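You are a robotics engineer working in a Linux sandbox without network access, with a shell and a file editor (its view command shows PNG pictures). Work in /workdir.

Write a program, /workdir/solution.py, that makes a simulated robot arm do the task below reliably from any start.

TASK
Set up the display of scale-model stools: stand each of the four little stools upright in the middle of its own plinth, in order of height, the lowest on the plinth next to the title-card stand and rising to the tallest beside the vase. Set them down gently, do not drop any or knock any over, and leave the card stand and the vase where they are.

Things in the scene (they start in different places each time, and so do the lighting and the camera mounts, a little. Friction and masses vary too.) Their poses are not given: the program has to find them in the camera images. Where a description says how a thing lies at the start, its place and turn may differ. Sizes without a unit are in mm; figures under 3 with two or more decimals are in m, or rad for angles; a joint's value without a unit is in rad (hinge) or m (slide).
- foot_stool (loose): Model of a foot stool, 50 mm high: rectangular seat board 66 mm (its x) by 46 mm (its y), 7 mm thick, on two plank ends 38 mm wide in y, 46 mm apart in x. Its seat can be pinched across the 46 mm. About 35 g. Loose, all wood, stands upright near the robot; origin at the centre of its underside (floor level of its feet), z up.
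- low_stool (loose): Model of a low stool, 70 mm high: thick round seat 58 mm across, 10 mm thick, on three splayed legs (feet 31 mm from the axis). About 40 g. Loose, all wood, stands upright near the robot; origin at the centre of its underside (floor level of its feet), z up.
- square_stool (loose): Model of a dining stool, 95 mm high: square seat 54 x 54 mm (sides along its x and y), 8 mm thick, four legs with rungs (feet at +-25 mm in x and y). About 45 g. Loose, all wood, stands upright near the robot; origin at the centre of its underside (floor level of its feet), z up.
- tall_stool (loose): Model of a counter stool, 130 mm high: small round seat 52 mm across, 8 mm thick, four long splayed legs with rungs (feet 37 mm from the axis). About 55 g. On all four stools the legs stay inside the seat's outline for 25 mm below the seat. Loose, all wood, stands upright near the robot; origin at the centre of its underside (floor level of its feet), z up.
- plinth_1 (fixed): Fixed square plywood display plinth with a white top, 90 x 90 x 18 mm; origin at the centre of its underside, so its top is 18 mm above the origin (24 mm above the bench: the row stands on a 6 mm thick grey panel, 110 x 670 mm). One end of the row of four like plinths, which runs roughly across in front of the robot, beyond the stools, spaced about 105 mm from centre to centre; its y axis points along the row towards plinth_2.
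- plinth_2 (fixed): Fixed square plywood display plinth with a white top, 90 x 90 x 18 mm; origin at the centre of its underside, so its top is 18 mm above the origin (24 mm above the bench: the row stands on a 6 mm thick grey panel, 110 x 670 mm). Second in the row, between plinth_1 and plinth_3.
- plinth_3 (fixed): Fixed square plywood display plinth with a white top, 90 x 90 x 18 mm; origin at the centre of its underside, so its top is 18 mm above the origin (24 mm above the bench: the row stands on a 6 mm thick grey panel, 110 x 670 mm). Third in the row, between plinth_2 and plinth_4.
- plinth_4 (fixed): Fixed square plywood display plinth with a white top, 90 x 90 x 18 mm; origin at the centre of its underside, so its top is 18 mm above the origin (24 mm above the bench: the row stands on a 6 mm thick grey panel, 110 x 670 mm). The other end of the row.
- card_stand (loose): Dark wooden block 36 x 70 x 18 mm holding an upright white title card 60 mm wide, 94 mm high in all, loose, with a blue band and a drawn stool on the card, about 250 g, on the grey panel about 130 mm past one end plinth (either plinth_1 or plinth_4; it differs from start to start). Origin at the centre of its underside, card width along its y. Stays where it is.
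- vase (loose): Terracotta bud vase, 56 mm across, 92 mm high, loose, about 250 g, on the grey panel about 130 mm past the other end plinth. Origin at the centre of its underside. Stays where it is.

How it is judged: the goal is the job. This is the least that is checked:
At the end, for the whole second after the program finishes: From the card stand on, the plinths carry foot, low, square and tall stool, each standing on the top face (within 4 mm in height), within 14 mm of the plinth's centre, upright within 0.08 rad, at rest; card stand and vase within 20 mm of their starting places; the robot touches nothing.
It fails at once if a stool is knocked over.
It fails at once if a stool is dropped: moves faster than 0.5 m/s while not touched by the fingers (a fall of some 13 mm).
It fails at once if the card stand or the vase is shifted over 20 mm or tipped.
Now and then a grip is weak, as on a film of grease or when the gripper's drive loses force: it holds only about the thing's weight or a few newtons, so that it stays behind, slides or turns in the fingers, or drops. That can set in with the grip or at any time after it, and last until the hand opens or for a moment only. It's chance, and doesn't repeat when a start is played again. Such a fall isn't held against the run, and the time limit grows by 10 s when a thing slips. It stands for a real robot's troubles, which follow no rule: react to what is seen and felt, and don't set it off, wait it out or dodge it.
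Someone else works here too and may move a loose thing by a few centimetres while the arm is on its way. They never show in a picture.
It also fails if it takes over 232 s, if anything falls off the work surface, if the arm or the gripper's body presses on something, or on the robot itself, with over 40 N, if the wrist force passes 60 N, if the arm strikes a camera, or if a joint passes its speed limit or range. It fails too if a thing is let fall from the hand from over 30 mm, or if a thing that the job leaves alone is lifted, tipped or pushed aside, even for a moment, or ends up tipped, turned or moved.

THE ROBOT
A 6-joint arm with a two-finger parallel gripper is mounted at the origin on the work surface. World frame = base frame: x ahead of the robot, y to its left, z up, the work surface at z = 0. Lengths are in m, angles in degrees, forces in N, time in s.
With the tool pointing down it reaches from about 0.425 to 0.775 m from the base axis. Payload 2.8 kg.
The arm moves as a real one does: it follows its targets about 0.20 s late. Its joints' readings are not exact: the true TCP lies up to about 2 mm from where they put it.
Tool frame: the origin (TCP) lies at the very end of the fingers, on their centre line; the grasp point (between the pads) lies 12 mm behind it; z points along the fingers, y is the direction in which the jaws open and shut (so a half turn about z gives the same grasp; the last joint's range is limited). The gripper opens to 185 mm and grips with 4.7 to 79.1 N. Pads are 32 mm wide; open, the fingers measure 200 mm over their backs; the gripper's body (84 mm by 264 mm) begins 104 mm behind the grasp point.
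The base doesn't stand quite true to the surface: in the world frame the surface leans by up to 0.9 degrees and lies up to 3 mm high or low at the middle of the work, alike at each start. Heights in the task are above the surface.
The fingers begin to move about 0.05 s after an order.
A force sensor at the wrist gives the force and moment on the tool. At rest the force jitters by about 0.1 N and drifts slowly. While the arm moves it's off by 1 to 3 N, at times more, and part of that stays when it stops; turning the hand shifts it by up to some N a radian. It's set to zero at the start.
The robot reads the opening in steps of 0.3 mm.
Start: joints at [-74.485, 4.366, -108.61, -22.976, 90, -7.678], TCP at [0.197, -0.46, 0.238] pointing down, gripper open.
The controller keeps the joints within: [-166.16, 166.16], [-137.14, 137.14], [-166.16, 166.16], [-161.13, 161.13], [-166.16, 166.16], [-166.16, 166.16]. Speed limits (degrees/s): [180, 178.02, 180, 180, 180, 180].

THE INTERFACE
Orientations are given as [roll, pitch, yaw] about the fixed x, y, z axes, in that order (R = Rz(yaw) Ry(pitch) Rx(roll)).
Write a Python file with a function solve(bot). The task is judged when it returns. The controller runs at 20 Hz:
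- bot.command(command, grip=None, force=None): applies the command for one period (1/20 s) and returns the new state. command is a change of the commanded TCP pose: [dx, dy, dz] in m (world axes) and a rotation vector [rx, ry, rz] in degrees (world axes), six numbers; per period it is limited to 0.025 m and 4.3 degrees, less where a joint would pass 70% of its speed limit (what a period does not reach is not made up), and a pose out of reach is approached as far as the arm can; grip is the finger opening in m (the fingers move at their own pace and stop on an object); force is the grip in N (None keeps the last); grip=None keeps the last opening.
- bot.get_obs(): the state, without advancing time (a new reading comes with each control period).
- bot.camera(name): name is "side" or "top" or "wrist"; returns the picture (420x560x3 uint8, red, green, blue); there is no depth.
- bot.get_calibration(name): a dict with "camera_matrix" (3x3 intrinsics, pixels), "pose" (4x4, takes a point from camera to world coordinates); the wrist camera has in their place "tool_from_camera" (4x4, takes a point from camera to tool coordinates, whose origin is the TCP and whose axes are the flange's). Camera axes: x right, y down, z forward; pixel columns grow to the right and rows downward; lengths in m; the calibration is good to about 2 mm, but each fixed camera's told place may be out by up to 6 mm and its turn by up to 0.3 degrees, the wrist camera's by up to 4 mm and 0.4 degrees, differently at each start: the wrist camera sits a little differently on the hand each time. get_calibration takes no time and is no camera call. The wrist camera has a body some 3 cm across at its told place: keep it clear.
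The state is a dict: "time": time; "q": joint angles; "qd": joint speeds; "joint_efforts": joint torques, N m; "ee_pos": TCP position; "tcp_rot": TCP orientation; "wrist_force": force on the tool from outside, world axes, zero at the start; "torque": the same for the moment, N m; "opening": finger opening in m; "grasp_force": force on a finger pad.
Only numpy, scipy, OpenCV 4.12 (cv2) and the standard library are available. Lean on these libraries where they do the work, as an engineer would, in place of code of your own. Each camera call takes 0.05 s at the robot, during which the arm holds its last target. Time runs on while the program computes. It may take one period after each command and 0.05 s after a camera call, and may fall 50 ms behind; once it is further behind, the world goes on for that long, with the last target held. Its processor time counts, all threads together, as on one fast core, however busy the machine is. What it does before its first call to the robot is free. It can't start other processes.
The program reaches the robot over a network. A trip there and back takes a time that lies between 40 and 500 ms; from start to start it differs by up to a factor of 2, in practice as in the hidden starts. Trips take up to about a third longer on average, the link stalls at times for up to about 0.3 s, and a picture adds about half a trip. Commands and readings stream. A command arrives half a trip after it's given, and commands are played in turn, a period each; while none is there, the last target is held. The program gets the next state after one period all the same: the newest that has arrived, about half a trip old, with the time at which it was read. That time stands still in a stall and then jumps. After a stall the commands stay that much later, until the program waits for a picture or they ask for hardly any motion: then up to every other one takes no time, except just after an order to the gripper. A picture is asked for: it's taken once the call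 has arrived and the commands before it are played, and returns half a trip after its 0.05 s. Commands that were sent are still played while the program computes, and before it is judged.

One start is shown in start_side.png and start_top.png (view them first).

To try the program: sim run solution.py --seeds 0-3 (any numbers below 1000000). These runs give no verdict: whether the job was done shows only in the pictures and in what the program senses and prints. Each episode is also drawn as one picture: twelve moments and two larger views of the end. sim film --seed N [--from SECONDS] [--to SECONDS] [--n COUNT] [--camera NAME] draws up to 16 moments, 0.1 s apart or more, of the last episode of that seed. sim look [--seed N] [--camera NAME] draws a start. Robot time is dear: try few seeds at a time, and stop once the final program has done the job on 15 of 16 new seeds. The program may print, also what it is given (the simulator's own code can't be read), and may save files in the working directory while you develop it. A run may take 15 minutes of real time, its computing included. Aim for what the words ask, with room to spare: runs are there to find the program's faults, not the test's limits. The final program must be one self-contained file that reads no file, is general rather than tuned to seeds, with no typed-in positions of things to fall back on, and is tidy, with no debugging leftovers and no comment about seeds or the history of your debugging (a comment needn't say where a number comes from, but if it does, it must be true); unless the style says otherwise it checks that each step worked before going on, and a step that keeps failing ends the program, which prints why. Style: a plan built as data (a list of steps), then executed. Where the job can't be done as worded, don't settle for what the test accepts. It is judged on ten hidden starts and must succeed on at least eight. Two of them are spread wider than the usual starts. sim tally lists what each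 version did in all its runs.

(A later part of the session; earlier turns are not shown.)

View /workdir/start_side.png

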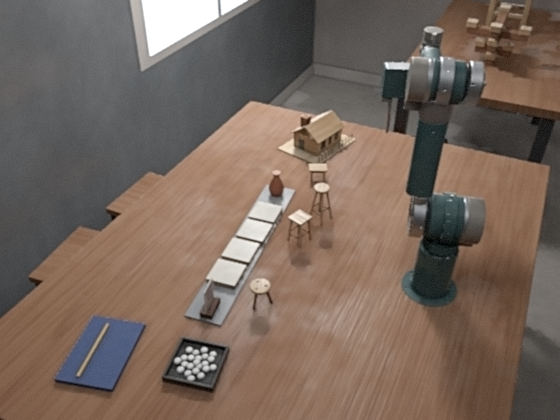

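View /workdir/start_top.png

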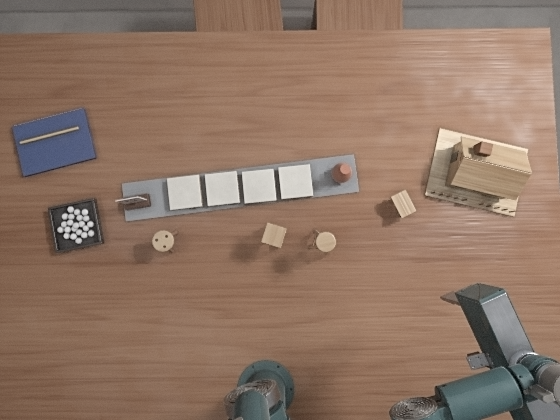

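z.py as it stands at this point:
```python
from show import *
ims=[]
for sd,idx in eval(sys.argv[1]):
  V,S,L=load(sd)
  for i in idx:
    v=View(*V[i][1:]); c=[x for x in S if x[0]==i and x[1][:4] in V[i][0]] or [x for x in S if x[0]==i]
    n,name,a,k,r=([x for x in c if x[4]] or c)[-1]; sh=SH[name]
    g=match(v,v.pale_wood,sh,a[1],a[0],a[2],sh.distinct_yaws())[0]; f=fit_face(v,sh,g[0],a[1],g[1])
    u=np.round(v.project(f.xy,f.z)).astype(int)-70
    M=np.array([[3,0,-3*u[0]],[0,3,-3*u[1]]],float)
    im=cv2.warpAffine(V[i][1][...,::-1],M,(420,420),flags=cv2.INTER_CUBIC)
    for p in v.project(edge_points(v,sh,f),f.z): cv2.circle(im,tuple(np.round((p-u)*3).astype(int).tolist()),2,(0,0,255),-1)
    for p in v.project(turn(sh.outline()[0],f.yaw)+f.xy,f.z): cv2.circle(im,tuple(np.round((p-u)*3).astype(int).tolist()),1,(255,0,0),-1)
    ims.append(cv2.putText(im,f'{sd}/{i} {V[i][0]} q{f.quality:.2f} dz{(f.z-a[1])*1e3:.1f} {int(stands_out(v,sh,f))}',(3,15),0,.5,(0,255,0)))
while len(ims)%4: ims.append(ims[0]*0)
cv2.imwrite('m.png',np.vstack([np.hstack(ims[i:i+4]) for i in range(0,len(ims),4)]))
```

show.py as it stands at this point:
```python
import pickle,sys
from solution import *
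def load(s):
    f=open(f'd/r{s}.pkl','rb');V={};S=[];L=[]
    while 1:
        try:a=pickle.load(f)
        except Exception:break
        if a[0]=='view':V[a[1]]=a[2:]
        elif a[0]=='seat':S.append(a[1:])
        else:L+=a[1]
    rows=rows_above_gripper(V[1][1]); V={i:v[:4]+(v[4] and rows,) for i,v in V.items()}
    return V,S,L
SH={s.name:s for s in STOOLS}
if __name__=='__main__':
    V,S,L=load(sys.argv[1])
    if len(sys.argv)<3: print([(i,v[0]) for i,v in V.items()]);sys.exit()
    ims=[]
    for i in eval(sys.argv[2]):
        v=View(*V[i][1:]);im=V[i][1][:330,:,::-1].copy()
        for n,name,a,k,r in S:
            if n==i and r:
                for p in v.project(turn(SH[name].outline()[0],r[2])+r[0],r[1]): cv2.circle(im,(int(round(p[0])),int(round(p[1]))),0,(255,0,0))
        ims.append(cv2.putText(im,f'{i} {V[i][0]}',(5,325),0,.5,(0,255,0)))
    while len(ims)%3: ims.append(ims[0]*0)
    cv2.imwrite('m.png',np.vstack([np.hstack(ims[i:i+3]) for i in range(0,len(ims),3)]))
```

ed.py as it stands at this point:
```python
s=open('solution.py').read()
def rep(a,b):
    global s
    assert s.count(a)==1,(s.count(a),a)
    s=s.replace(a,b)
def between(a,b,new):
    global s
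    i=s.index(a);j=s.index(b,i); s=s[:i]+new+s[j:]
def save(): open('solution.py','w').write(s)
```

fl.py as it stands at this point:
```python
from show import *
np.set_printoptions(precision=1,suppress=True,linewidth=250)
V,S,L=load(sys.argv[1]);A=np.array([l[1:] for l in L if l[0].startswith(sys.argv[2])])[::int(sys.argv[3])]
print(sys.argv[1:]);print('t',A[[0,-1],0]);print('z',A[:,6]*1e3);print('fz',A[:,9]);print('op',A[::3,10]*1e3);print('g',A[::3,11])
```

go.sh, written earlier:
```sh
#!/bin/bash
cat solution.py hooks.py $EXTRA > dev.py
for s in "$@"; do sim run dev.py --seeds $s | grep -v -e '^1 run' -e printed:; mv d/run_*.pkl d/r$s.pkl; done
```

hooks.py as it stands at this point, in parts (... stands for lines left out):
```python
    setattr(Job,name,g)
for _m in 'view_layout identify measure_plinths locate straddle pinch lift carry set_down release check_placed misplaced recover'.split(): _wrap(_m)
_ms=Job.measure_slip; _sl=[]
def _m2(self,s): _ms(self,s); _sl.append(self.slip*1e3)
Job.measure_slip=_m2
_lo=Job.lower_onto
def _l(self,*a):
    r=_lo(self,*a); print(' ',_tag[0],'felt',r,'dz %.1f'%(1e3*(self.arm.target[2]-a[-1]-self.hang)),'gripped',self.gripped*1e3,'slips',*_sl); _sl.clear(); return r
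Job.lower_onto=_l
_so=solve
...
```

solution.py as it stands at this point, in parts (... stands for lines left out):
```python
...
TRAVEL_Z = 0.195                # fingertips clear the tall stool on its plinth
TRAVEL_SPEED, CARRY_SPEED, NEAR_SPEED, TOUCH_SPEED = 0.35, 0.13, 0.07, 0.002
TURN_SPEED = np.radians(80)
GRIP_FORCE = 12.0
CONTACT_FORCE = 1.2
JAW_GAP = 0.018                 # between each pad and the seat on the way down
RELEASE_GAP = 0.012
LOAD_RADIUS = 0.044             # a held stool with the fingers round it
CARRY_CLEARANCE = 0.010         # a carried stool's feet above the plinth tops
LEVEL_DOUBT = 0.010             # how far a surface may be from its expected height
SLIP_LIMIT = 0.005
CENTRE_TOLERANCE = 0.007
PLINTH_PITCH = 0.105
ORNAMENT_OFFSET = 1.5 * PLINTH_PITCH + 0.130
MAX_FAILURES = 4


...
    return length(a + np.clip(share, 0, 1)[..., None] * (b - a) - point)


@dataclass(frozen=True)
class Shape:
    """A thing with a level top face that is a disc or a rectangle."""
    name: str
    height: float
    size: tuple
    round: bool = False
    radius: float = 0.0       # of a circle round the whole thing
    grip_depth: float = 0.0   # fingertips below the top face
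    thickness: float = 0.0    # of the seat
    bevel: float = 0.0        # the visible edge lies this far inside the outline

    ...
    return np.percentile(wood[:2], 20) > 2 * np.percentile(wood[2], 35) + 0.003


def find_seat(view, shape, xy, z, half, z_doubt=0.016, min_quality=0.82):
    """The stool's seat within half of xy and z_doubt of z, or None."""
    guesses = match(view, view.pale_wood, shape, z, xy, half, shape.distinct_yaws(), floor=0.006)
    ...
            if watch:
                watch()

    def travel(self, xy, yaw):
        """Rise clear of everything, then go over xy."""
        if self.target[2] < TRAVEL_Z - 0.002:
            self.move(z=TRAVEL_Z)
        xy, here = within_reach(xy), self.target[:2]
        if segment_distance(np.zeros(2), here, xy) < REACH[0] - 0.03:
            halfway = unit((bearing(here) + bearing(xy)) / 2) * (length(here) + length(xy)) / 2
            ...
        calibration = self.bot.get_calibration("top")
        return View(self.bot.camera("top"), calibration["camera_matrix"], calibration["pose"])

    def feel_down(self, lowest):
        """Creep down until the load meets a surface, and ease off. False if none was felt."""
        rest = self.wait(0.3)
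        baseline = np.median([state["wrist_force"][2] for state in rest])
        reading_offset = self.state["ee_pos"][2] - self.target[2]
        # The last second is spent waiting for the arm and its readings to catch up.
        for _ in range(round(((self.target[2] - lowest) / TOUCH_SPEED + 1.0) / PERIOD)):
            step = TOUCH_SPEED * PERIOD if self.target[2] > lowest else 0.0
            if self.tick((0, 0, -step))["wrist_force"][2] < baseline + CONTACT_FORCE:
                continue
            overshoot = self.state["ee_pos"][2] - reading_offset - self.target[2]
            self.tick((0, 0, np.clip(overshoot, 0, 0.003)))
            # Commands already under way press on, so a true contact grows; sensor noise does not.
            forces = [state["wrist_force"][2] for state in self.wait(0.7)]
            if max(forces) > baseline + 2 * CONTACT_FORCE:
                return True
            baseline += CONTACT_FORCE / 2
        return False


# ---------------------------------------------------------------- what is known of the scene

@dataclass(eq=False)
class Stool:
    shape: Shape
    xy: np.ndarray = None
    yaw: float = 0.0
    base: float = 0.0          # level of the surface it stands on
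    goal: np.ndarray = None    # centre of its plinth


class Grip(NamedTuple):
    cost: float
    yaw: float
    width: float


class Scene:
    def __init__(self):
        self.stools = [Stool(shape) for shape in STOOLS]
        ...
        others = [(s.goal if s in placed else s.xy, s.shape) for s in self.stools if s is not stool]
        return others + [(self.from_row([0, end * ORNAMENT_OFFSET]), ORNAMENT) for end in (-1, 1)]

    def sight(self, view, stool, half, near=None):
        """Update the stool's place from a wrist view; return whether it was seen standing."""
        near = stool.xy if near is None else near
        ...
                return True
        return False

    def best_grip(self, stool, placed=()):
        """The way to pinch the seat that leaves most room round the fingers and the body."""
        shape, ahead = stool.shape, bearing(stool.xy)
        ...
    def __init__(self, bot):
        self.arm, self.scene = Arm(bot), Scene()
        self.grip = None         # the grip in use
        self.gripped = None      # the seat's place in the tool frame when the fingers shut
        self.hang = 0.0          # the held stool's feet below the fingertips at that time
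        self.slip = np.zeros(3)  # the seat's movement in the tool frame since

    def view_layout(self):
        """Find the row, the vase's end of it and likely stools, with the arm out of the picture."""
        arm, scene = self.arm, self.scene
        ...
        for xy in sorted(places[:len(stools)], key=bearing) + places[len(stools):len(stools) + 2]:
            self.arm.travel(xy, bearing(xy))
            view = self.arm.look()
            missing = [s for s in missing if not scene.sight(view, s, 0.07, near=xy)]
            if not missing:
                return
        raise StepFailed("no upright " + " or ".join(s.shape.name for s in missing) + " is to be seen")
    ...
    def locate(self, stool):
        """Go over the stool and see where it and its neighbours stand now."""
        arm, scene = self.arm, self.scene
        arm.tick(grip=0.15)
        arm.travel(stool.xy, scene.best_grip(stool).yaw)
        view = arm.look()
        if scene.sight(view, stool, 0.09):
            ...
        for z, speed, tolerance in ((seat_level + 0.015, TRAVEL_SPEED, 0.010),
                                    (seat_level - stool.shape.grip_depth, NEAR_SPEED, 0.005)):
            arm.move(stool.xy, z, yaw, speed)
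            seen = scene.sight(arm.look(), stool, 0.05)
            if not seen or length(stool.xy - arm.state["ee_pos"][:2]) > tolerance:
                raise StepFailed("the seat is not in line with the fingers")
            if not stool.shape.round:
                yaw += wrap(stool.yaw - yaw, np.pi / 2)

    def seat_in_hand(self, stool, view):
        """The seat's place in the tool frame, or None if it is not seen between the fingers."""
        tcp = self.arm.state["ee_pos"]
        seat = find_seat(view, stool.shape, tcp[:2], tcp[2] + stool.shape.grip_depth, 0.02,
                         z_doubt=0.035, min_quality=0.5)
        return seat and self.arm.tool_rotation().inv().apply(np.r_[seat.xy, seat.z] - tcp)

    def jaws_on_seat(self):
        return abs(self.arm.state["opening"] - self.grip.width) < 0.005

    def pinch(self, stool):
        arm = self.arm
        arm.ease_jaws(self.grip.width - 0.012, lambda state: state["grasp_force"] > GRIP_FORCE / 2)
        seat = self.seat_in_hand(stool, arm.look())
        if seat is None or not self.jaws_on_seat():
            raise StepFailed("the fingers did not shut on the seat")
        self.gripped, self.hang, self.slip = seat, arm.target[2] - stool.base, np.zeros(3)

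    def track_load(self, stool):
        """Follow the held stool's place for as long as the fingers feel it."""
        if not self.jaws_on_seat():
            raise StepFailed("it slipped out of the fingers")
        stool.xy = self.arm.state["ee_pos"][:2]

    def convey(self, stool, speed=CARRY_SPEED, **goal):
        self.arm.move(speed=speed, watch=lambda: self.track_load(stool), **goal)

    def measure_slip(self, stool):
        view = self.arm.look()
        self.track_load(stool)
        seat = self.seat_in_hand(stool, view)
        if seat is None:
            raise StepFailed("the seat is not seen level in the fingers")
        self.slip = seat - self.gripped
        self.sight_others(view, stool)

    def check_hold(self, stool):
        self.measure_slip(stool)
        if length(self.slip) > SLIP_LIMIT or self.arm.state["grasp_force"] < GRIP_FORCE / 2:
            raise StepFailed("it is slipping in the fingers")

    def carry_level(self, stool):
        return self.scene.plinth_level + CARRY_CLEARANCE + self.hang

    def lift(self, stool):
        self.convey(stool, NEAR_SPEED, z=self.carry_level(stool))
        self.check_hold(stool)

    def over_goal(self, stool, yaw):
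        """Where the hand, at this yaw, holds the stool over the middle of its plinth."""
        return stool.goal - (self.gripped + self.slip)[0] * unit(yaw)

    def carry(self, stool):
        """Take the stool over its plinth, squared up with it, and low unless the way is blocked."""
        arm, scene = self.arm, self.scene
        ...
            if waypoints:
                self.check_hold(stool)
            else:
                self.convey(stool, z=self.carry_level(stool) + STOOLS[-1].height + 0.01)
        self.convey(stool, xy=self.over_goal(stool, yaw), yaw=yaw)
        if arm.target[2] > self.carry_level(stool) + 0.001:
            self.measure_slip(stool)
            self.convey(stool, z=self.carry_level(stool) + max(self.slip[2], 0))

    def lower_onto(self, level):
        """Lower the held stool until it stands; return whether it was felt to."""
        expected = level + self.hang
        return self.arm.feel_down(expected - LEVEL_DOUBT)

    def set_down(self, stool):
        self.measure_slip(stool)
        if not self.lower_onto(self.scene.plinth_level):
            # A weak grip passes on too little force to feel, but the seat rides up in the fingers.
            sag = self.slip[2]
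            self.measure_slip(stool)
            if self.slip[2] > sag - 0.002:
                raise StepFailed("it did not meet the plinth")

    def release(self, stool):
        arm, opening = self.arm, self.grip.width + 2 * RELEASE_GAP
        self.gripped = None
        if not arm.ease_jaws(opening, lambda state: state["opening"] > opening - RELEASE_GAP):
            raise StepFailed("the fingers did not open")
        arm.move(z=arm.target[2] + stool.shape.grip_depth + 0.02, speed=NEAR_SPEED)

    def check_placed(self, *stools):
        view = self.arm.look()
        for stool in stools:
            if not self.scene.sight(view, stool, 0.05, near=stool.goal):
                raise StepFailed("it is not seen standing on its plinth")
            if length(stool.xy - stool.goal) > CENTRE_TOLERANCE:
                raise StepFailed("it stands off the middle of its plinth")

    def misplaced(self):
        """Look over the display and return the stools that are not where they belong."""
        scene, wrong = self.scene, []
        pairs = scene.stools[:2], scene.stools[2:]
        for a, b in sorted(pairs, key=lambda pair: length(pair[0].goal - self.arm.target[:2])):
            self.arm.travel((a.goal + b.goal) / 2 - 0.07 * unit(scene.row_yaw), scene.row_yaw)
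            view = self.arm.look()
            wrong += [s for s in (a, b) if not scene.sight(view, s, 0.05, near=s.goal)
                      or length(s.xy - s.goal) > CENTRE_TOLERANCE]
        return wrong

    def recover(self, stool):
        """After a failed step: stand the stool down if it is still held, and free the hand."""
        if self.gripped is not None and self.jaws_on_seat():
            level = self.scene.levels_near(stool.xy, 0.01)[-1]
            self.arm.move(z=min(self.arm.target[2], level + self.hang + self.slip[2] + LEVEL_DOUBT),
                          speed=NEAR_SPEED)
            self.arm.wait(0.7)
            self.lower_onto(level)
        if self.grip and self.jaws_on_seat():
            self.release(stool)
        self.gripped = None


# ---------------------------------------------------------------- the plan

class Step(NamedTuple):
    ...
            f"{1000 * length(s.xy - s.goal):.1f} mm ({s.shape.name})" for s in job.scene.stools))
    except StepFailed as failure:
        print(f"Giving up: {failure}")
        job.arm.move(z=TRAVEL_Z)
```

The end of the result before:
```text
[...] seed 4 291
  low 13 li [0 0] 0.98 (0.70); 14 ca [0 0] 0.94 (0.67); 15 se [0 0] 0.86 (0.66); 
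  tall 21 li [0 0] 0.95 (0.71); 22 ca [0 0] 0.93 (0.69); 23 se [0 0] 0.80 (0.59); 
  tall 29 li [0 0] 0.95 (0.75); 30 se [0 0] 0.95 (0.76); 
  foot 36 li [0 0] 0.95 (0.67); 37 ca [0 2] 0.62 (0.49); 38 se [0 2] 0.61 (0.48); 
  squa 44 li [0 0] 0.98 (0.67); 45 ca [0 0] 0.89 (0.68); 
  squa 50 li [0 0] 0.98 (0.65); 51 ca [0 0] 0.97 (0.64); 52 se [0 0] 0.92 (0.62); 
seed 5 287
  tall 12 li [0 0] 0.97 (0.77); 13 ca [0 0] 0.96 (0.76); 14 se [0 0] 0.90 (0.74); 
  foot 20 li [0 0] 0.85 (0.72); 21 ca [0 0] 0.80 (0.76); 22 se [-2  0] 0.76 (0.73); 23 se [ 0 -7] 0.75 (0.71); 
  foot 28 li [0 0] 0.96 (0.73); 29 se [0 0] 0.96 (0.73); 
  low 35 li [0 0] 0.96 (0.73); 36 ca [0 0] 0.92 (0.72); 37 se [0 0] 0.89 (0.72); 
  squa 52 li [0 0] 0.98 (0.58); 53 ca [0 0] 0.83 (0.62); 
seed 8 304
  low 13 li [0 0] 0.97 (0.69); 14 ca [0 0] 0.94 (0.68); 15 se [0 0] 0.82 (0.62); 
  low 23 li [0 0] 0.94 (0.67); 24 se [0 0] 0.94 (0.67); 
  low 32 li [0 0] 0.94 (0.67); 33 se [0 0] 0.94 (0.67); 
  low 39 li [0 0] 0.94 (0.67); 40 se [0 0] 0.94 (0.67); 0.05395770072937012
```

```bash
cd /workdir; python3 z.py "[(1,[29,30,31,32]),(5,[19,24,56]),(8,[3])]"
```

View /workdir/m.png

```text
Traceback (most recent call last):
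  File "/workdir/z.py", line 12, in <module>
    for p in v.project(edge_points(v,sh,f),f.z): cv2.circle(im,tuple(np.round((p-u)*3).astype(int).tolist()),2,(0,0,255),-1)
                       ^^^^^^^^^^^
NameError: name 'edge_points' is not defined. Did you mean: 'edge_profiles'?
```

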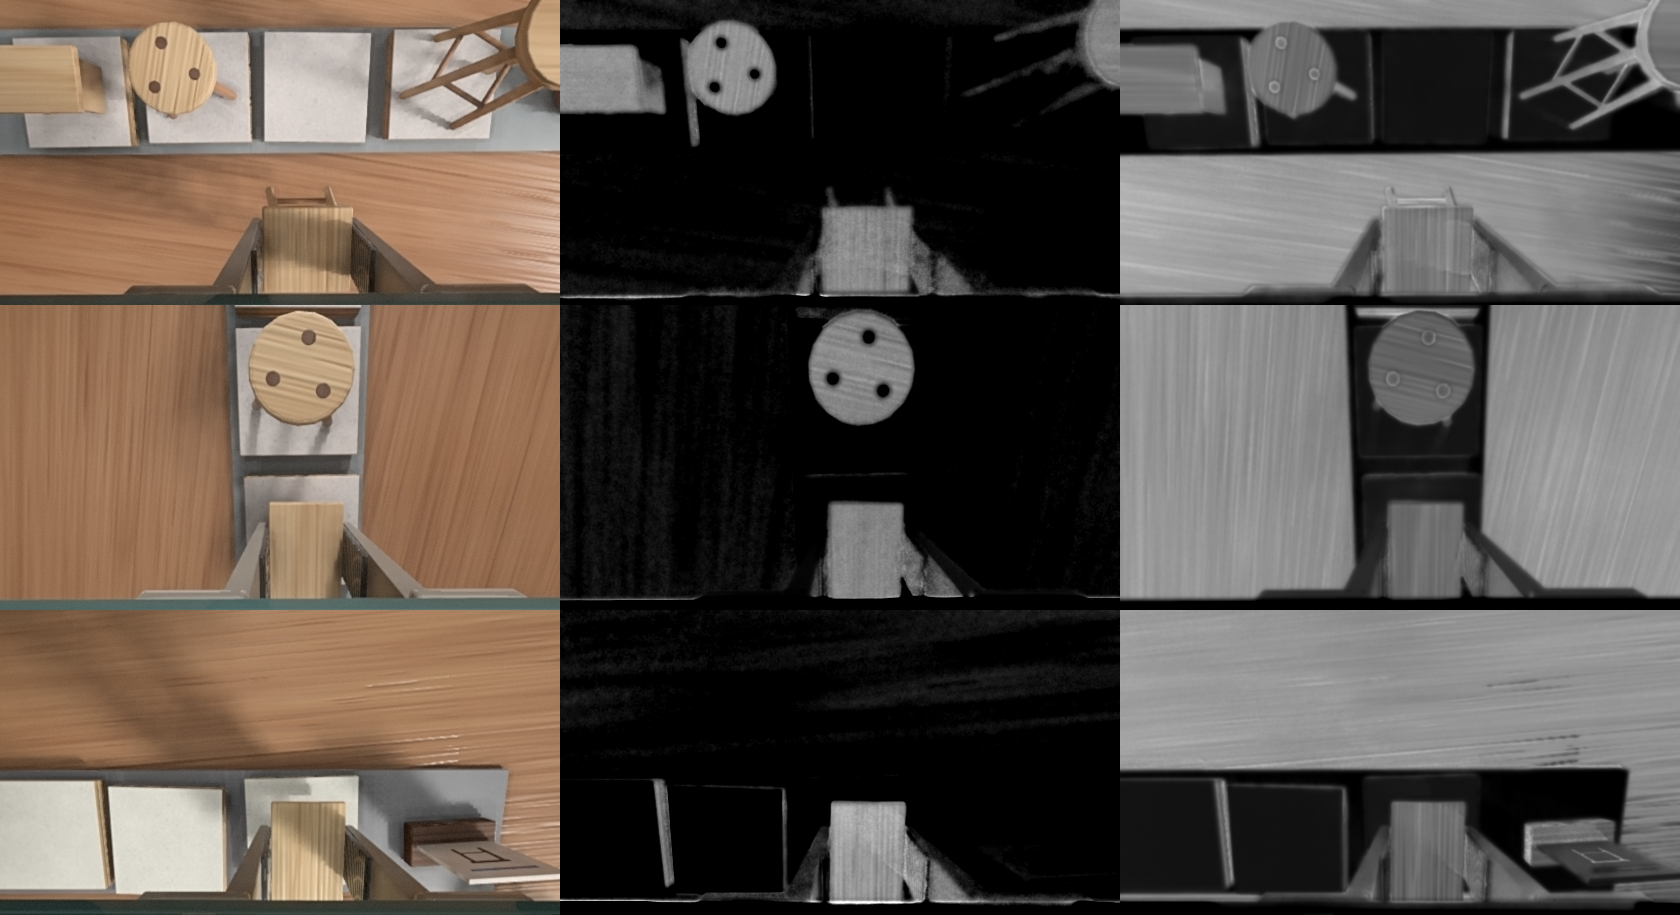

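```bash
cd /workdir; sed -i 's/edge_points/outline_edges/' z.py; python3 z.py "[(1,[29,30,31,32]),(5,[19,24,56]),(8,[3])]"; python3 - <<'E'
from show import *
V,S,L=load(5)
for x in S:
    if x[0] in(54,55,56) and x[1][:2]=='sq':print(x)
V,S,L=load(1)
for i in (29,30,31,32):
    print([x[2] for x in S if x[0]==i and x[1][:2]=='fo'][0], V[i][3][:3,3])
E
```

View /workdir/m.png

```text
(54, 'square stool', (array([0.56356497, 0.10374794]), np.float64(0.09586663514140961), 0.09), {}, (array([0.56518962, 0.10386793]), np.float64(0.0949093949728868), np.float64(1.4677719708334724), np.float64(1.0)))
(55, 'square stool', (array([0.56536983, 0.10380953]), np.float64(0.09586663514140961), 0.05), {}, (array([0.56244585, 0.10350246]), np.float64(0.08940995909924447), np.float64(1.477494469265582), np.float64(0.6875)))
(56, 'square stool', (array([0.56425141, 0.10376727]), np.float64(0.09586663514140961), 0.05), {}, None)
(56, 'square stool', (array([0.56425141, 0.10376727]), np.float64(0.11986663514140962), 0.05), {}, None)
(array([ 0.36484298, -0.34288425]), np.float64(0.052103550733406716), 0.02) [ 0.40940451 -0.29348338  0.24679733]
(array([ 0.36506496, -0.34254325]), np.float64(0.0859645852597467), 0.02) [ 0.40962399 -0.29315329  0.28066144]
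(array([ 0.54670057, -0.08874057]), np.float64(0.08610434942460056), 0.02) [ 0.61297875 -0.08311081  0.28080211]
(array([ 0.65933132, -0.09853619]), np.float64(0.08608868216434735), 0.02) [ 0.72563385 -0.09289155  0.28077842]
```

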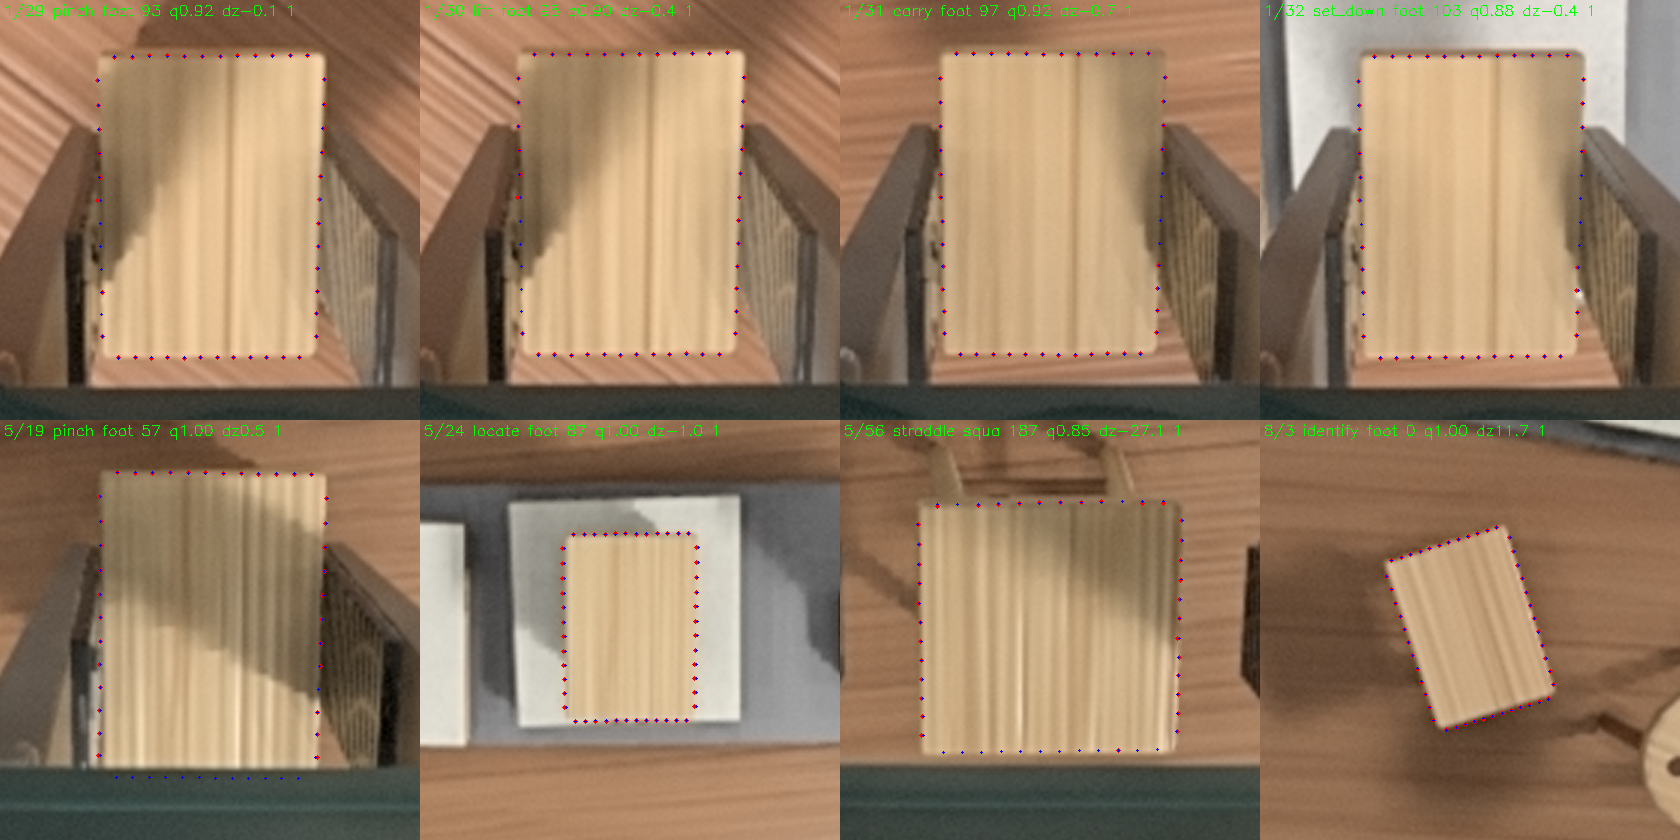

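```bash
cd /workdir; python3 - <<'E'
from ed import *
rep("CONTACT_FORCE = 1.2","CONTACT_FORCE = 0.6")
between("    def feel_down","# ------",'''    def feel_down(self, lowest):
        """Creep down until the load meets a surface, and ease off. False if none was felt."""
        forces = [state["wrist_force"][2] for state in self.wait(0.4)]
        reading_offset = self.state["ee_pos"][2] - self.target[2]
        while self.target[2] > lowest:
            forces.append(self.tick((0, 0, -TOUCH_SPEED * PERIOD))["wrist_force"][2])
            threshold = np.median(forces[-40:]) + CONTACT_FORCE
            if min(forces[-2:]) > threshold:
                overshoot = self.state["ee_pos"][2] - reading_offset - self.target[2]
                self.tick((0, 0, np.clip(overshoot, 0, 0.002)))
                # Commands already under way press on, so a true contact lasts; noise does not.
                if np.median([state["wrist_force"][2] for state in self.wait(0.5)]) > threshold:
                    return True
        return False


''')
between("    def sight(","    def best_grip",'''    def search(self, view, shape, near, half, min_quality):
        """The seat of a stool that stands upright within half of near, or None."""
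        for base in self.levels_near(near, half):
            z = base + shape.height
            seat = view.shows(near, z) and find_seat(view, shape, near, z, half, min_quality)
            if seat and base in self.levels_near(seat.xy, 0.0):
                return seat._replace(xy=view.slide(seat.xy, seat.z, z), z=z)
        return None

    def sight(self, view, stool, half, min_quality=RECOGNISED):
        """Update the stool's place from a wrist view; return whether it was seen standing."""
        seat = self.search(view, stool.shape, stool.xy, half, min_quality)
        if seat:
            stool.seen_at(seat)
        return seat is not None

''')
rep("    goal: np.ndarray = None    # centre of its plinth\n","""    goal: np.ndarray = None    # centre of its plinth

    def seen_at(self, seat):
        self.xy, self.yaw, self.base = seat.xy, seat.yaw, seat.z - self.shape.height
""")
rep("MAX_FAILURES = 4","RECOGNISED, FOLLOWED = 0.85, 0.7   # least fit quality to tell a seat from others, and to follow it\nMAX_FAILURES = 4")
rep("half, z_doubt=0.016, min_quality=0.82)","half, min_quality, z_doubt=0.017)")
rep("""            missing = [s for s in missing if not scene.sight(view, s, 0.07, near=xy)]
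""","""            seats = {s: seat for s in missing if (seat := scene.search(view, s.shape, xy, 0.06, RECOGNISED))}
            if seats:
                stool = max(seats, key=lambda s: seats[s].quality - length(seats[s].xy - xy))
                stool.seen_at(seats[stool])
                missing.remove(stool)
""")
rep("        arm.tick(grip=0.15)\n","        arm.rise()\n        arm.tick(grip=VIEWING_OPENING)\n")
rep("RELEASE_GAP = 0.012\n","RELEASE_GAP = 0.012\nVIEWING_OPENING = 0.16\n")
rep('''    def travel(self, xy, yaw):
        """Rise clear of everything, then go over xy."""
        if self.target[2] < TRAVEL_Z - 0.002:
            self.move(z=TRAVEL_Z)
''','''    def rise(self):
        if self.target[2] < TRAVEL_Z - 0.002:
            self.move(z=TRAVEL_Z)

    def travel(self, xy, yaw):
        """Rise clear of everything, then go over xy."""
        self.rise()
''')
rep("        job.arm.move(z=TRAVEL_Z)","        job.arm.rise()")
rep("scene.sight(arm.look(), stool, 0.05)","scene.sight(arm.look(), stool, 0.05, FOLLOWED)")
between("        self.gripped = None      #","    def view_layout",'''        self.hold = None         # set while a stool is in the fingers

''')
rep("class Scene:",'''@dataclass
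class Hold:
    """How a stool sat in the fingers when they shut. Pairs are (ahead, down) from the TCP."""
    seat: np.ndarray
    grain: np.ndarray
    hang: float        # its feet below the fingertips
    slip: np.ndarray   # its movement since


class Scene:''')
between("    def seat_in_hand","    def track_load",'''    def seat_in_hand(self, stool, view):
        """The seat's place (ahead, down) from the TCP."""
        tcp = self.arm.state["ee_pos"]
        seat = find_seat(view, stool.shape, tcp[:2], tcp[2] + stool.shape.grip_depth, 0.02,
                         min_quality=0.6, z_doubt=0.035)
        if seat is None:
            raise StepFailed("the seat is not seen level between the fingers")
        return np.array([(seat.xy - tcp[:2]) @ unit(self.arm.yaw), tcp[2] - seat.z])

    def jaws_on_seat(self):
        return abs(self.arm.state["opening"] - self.grip.width) < 0.005

    def pinch(self, stool):
        arm = self.arm
        firm = arm.ease_jaws(self.grip.width - 0.012, lambda state: state["grasp_force"] > FIRM_GRIP)
        view = arm.look()
        if not (firm and self.jaws_on_seat()):
            raise StepFailed("the fingers did not shut firmly on the seat")
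        pattern, = grain(view, stool.shape, arm.state["ee_pos"], arm.yaw, [(0, 0)])
        self.hold = Hold(self.seat_in_hand(stool, view), pattern, arm.target[2] - stool.base, np.zeros(2))

''')
rep("GRIP_FORCE = 12.0","GRIP_FORCE, FIRM_GRIP = 12.0, 4.0")
between("    def measure_slip","    def carry(",'''    def measure_slip(self, stool):
        """Follow the seat by its grain, or by its outline if the light on it has changed too much."""
        arm, hold = self.arm, self.hold
        view = arm.look()
        self.track_load(stool)
        shifts = grid((0, 0.005), (0.008, 0.018), 0.001)[::2].reshape(-1, 2)
        likeness = grain(view, stool.shape, arm.state["ee_pos"], arm.yaw, shifts) @ hold.grain
        if likeness.max() > 0.7:
            hold.slip = shifts[likeness.argmax()]
        else:
            hold.slip = self.seat_in_hand(stool, view) - hold.seat
        self.sight_others(view, stool)

    def check_hold(self, stool):
        self.measure_slip(stool)
        if length(self.hold.slip) > SLIP_LIMIT or self.arm.state["grasp_force"] < FIRM_GRIP:
            raise StepFailed("it is slipping in the fingers")

    def carry_level(self):
        return self.scene.plinth_level + CARRY_CLEARANCE + self.hold.hang

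    def lift(self, stool):
        self.convey(stool, NEAR_SPEED, z=self.carry_level())
        self.check_hold(stool)

''')
s_=None
import ed
ed.s=ed.s.replace("self.carry_level(stool)","self.carry_level()").replace("max(self.slip[2], 0)","self.hold.slip[1]")
rep("xy=self.over_goal(stool, yaw), yaw=yaw","xy=stool.goal - (self.hold.seat + self.hold.slip)[0] * unit(yaw), yaw=yaw")
between("    def lower_onto","# ------",'''    def lower_onto(self, level):
        """Lower the held stool until it stands; return whether it was felt to."""
        return self.arm.feel_down(level + self.hold.hang - LEVEL_DOUBT)

    def set_down(self, stool):
        self.measure_slip(stool)
        if not self.lower_onto(self.scene.plinth_level):
            # A weak grip passes on too little force to feel, but the seat rides up in the fingers.
            sag = self.hold.slip[1]
            self.measure_slip(stool)
            if self.hold.slip[1] > sag - 0.002:
                raise StepFailed("it did not meet the plinth")

    def release(self, stool):
        arm, opening = self.arm, self.grip.width + 2 * RELEASE_GAP
        self.hold = None
        if not arm.ease_jaws(opening, lambda state: state["opening"] > opening - RELEASE_GAP):
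            raise StepFailed("the fingers did not open")
        self.grip = None
        arm.move(z=arm.target[2] + stool.shape.grip_depth + 0.02, speed=NEAR_SPEED)

    def seen_placed(self, view, stool):
        return (self.scene.sight(view, stool, 0.05, FOLLOWED)
                and length(stool.xy - stool.goal) < CENTRE_TOLERANCE)

    def check_placed(self, stool):
        if not self.seen_placed(self.arm.look(), stool):
            raise StepFailed("it is not seen standing in the middle of its plinth")

    def misplaced(self):
        """Look over the display and return the stools that are not where they belong."""
        arm, scene, wrong = self.arm, self.scene, []
        arm.rise()
        arm.tick(grip=VIEWING_OPENING)
        pairs = scene.stools[:2], scene.stools[2:]
        for a, b in sorted(pairs, key=lambda pair: length(pair[0].goal - arm.target[:2])):
            arm.travel((a.goal + b.goal) / 2 - 0.07 * unit(scene.row_yaw), scene.row_yaw)
            view = arm.look()
            wrong += [stool for stool in (a, b) if not self.seen_placed(view, stool)]
        return wrong

    def recover(self, stool):
        """After a failed step: stand the stool down if it is still held, and free the hand."""
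        arm, hold = self.arm, self.hold
        if hold and (self.jaws_on_seat() or arm.state["grasp_force"] > FIRM_GRIP):
            level = self.scene.levels_near(stool.xy, 0.01)[-1]
            arm.move(z=min(arm.target[2], level + hold.hang + hold.slip[1] + LEVEL_DOUBT), speed=NEAR_SPEED)
            arm.wait(0.6)
            self.lower_onto(level)
        if self.grip and arm.state["opening"] < self.grip.width + 2 * RELEASE_GAP:
            self.release(stool)


''')
save()
E
python3 - <<'E'
s=open('/workdir/hooks.py').read()
s=s.replace("self.slip*","self.hold.slip*").replace("self.hang","self.hold.hang").replace("self.gripped","self.hold.seat")
open('/workdir/hooks.py','w').write(s)
E
./go.sh 8 5 3 9 11
```

```text
seed 8: ran (147.18 s, 1.12 s of it while the program computed)
  peaks (forces smoothed over 0.04 s; joint_speed as a share of its limit): {'wrist_N': 7.46, 'joint_speed': 0.51}; upsets: ['foot_stool was moved 16 mm at 24.4 s']
    plinths 13 z 25.8 cam [ 2.1 -0.1]
      set_down low  34 felt True dz -2.0 gripped [ -0.1 -20.8] slips [0. 0.] [0. 0.] [0. 0.]
      set_down foot 60 felt True dz -2.1 gripped [  0.4 -17.9] slips [0. 0.] [-0.   0.2] [ 0.2 -0.2]
    82.4 s: lift(square stool) failed: it slipped out of the fingers
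      set_down squa 99 felt True dz -4.7 gripped [  1.  -23.5] slips [0. 0.] [0. 0.] [0. 0.]
      set_down tall 131 felt True dz -1.1 gripped [ -2.4 -17.2] slips [0. 0.] [0. 0.] [0. 0.]
    Done; off centre by 1.9 mm (foot stool), 2.3 mm (low stool), 0.4 mm (square stool), 1.9 mm (tall stool)
seed 8 drawn, picture: /workdir/pics/film_20_8.png
seed 5: ran (150.32 s, 1.27 s of it while the program computed)
  peaks (forces smoothed over 0.04 s; joint_speed as a share of its limit): {'wrist_N': 8.14, 'joint_speed': 0.5}
    plinths 13 z 26.0 cam [-2.7 -1.7]
      set_down tall 39 felt True dz -2.4 gripped [ -1.4 -14. ] slips [0. 0.] [0. 0.] [0. 0.]
      set_down foot 70 felt True dz -3.1 gripped [ -1.3 -16.8] slips [0. 0.] [0. 0.] [-2.  0.]
      set_down low  100 felt True dz -1.9 gripped [ -1.7 -17.7] slips [0. 0.] [0. 0.] [0. 0.]
      set_down squa 133 felt True dz 0.4 gripped [ -2.3 -12.1] slips [0. 0.] [0. 0.] [0. 0.]
    Done; off centre by 1.6 mm (foot stool), 3.2 mm (low stool), 1.7 mm (square stool), 2.0 mm (tall stool)
seed 5 drawn, picture: /workdir/pics/film_21_5.png
seed 3: ran (149.53 s, 0.97 s of it while the program computed)
  peaks (forces smoothed over 0.04 s; joint_speed as a share of its limit): {'wrist_N': 7.69, 'joint_speed': 0.56}; upsets: ['foot_stool was moved 25 mm at 4.4 s']
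    plinths 13 z 25.8 cam [0.4 0.3]
      set_down low  38 felt True dz -1.4 gripped [ -0.3 -21.3] slips [0. 0.] [0. 0.] [0. 0.]
      set_down foot 66 felt True dz -2.5 gripped [  0.2 -19.4] slips [0. 0.] [-0.9  1.7] [-0.  -0.3]
      set_down squa 97 felt True dz -2.8 gripped [ -0.3 -21.9] slips [0. 0.] [0. 0.] [0. 0.]
      set_down tall 132 felt True dz 1.4 gripped [ -2.9 -14.4] slips [0. 0.] [0. 0.] [0. 1.]
    Done; off centre by 2.5 mm (foot stool), 2.3 mm (low stool), 2.6 mm (square stool), 4.6 mm (tall stool)
seed 3 drawn, picture: /workdir/pics/film_22_3.png
seed 9: ran (146.12 s, 1.01 s of it while the program computed)
  peaks (forces smoothed over 0.04 s; joint_speed as a share of its limit): {'wrist_N': 7.22, 'joint_speed': 0.5}; upsets: ['foot_stool was moved 22 mm at 4.1 s']
    plinths 13 z 27.2 cam [-0.5 -2.3]
      set_down tall 37 felt True dz -4.1 gripped [ -1.3 -17.4] slips [0. 0.] [0. 0.] [0. 0.]
      set_down squa 68 felt True dz -3.6 gripped [  0.2 -19.3] slips [0. 0.] [0. 0.] [ 0.9 -2. ]
      set_down low  98 felt True dz -0.7 gripped [ -1.8 -17.2] slips [0. 0.] [0. 0.] [0. 0.]
      set_down foot 129 felt True dz 1.0 gripped [ -1.5 -12.7] slips [0. 0.] [ 0.3 -0.5] [ 1.9 -4.4]
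    Done; off centre by 1.3 mm (foot stool), 2.6 mm (low stool), 1.6 mm (square stool), 2.6 mm (tall stool)
seed 9 drawn, picture: /workdir/pics/film_23_9.png
seed 11: ran (172.84 s, 1.34 s of it while the program computed)
  peaks (forces smoothed over 0.04 s; joint_speed as a share of its limit): {'wrist_N': 11.12, 'joint_speed': 0.58}
    plinths 13 z 24.1 cam [ 3.6 -3.1]
      set_down squa 39 felt True dz -1.2 gripped [ -0.5 -20.4] slips [0. 0.] [0. 0.] [0. 0.]
      set_down low  69 felt True dz -1.2 gripped [ -1.5 -18.5] slips [0. 0.] [0. 0.] [0. 0.]
    97.1 s: carry(foot stool) failed: it is slipping in the fingers
      recover foot 97 felt True dz 2.6 gripped [ -0.3 -17.8] slips [0. 4.] [-0.8  5.5]
      set_down foot 124 felt True dz -1.5 gripped [  0.4 -17.1] slips [0. 0.] [0. 0.] [0. 0.]
      set_down tall 154 felt True dz -2.6 gripped [  0.1 -19.6] slips [0. 0.] [0. 0.] [0. 0.]
    Done; off centre by 1.7 mm (foot stool), 2.7 mm (low stool), 0.8 mm (square stool), 1.3 mm (tall stool)
seed 11 drawn, picture: /workdir/pics/film_24_11.png
```

View /workdir/pics/film_22_3.png

```bash
cd /workdir; python3 show.py 8 "range(25,37)"; python3 fl.py 8 "lift squa 8" 1;python3 fl.py 11 "set_down tall" 2;  python3 fl.py 11 "release tall" 1; python3 - <<'E'
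from show import *
for sd in (8,5,3,9,11):
    V,S,L=load(sd);print(sd,[(V[x[0]][0],x[1][:4],round(float(x[4][3]),2),round(float(x[4][1]-x[2][1])*1e3)) for x in S if x[4] and (x[1][:4] in V[x[0]][0] or V[x[0]][0][:2] in('mi','id')) and (x[4][3]<.86 or abs(x[4][1]-x[2][1])>.009)])
E
```

View /workdir/m.png

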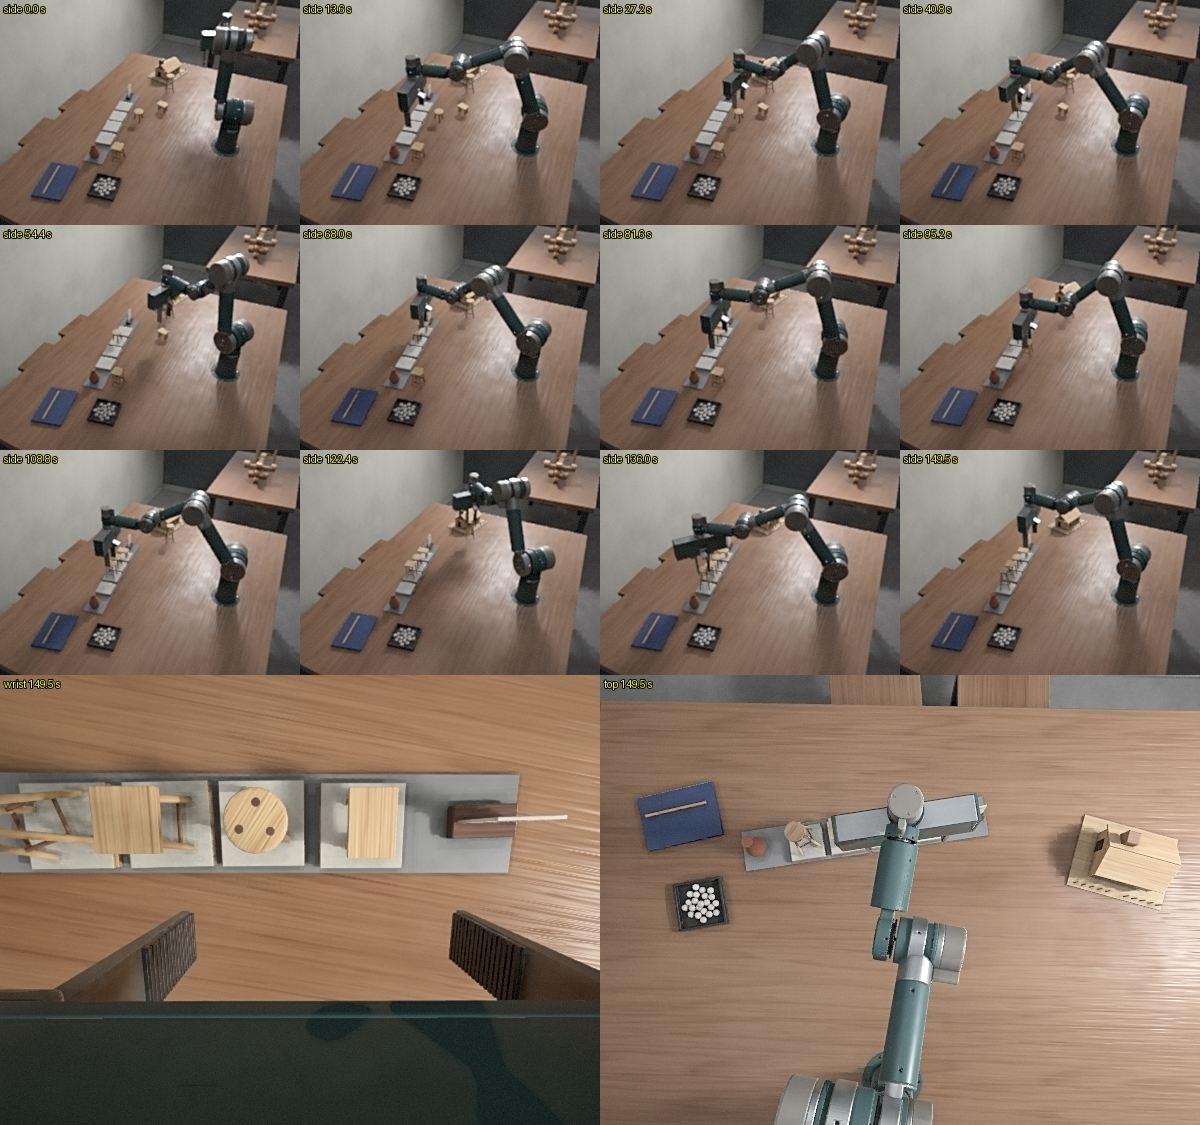

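```text
['8', 'lift squa 8', '1']
t [80.7 81.8]
z [ 76.6  76.6  76.6  76.6  76.6  76.6  76.6  76.6  76.6  76.6  76.6  76.6  76.6  76.5  77.   82.   85.   88.9  93.2  96.6  98.2 101.1 103.9]
fz [-0.1  0.1 -0.   0.1  0.   0.  -0.1 -0.   0.  -0.   0.  -0.1  0.2 -0.4 -1.2 -0.9 -0.5 -0.3  0.3 -0.1 -0.2 -0.1 -0.1]
op [54.  54.  54.  54.  54.  54.  54.  48.4]
g [1.1 1.1 1.1 1.1 1.1 1.1 1.1 0. ]
['11', 'set_down tall', '2']
t [153.7 163.2]
z [144.1 144.  143.9 144.  143.9 143.9 143.9 143.9 143.9 143.9 144.  143.9 143.9 143.9 143.9 143.9 143.8 143.5 143.4 143.2 143.1 143.  143.2 143.2 143.2 143.2 142.3 141.8 141.6 141.4 141.1 140.9 140.7 140.4 140.3 140.3 139.8 139.6 139.5 139.4 139.1
 139.  138.8 138.6 138.4 138.3 138.1 137.9 137.7 137.4 137.2 137.  136.7 136.6 136.4 136.2 136.1 136.  135.6 135.4 135.2 135.  134.8 134.8 134.6 134.4 134.2 133.8 133.6 133.4 133.2 133.  132.9 132.6 132.4 132.4 132.2 132.  131.8 131.5 131.3 131.2
 131.2 131.2 131.1 131.  131. ]
fz [ 0.3 -0.2  0.3  0.3 -0.   0.1  0.   0.  -0.  -0.   0.   0.   0.1  0.   0.  -0.2  0.  -0.1 -0.1  0.  -0.   0.2 -0.1  0.  -0.1 -0.1 -0.  -0.1 -0.1 -0.1 -0.2  0.1 -0.1 -0.   0.   0.  -0.1 -0.2 -0.   0.2  0.  -0.1 -0.1  0.   0.2  0.2  0.1  0.1 -0.
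 -0.1  0.   0.3  0.   0.   0.1  0.2  0.2 -0.   0.1  0.1  0.   0.2  0.2  0.1  0.1 -0.1  0.1 -0.  -0.1 -0.1  0.  -0.1  0.1 -0.1  0.  -0.1 -0.   0.   0.1 -0.   0.8  1.7  2.3  2.3  5.5  6.9  7.8]
op [50.9 50.9 50.9 50.9 50.9 50.9 50.9 50.9 50.9 50.9 50.9 50.9 50.9 50.9 50.9 50.9 50.9 50.9 50.9 50.9 50.9 50.9 50.9 50.9 50.9 50.9 50.9 50.9 50.9]
g [12. 12. 12. 12. 12. 12. 12. 12. 12. 12. 12. 12. 12. 12. 12. 12. 12. 12. 12. 12. 12. 12. 12. 12. 12. 12. 12. 12. 12.]
['11', 'release tall', '1']
t [163.3 165.1]
z [131.  131.  131.  131.  130.9 131.  130.9 131.  130.9 131.  130.9 130.8 130.7 130.4 130.2 130.  129.9 129.8 129.7 129.6 129.6 129.6 129.5 129.5 129.5 129.5 130.1 130.3 130.4 130.5 130.5 130.6 130.6 130.7 131.2 132.6]
fz [8.1 8.3 8.8 8.8 9.2 9.6 9.3 9.5 9.4 9.3 9.3 1.5 1.5 0.5 0.5 0.4 0.7 0.7 0.6 0.7 0.7 0.7 0.7 0.6 0.6 0.4 0.7 0.7 0.7 0.5 0.5 0.5 0.7 0.4 0.2 0.2]
op [50.9 50.9 50.9 50.9 53.7 60.8 69.9 70.8 75.8 76.1 76.1 76.1]
g [12. 12. 12. 12.  0.  0.  0.  0.  0.  0.  0.  0.]
8 [('identify foot 0', 'foot', 1.0, 11)]
5 [('straddle squa 116', 'squa', 0.79, -5), ('pinch squa 120', 'squa', 0.7, -9)]
3 [('identify foot 0', 'foot', 1.0, 11)]
9 [('pinch squa 57', 'squa', 0.85, -2), ('set_down squa 68', 'squa', 0.77, 0), ('carry foot 120', 'foot', 0.83, -4), ('set_down foot 129', 'foot', 0.71, 0), ('misplaced  139', 'foot', 0.71, -6), ('misplaced  139', 'foot', 1.0, 13)]
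11 []
```

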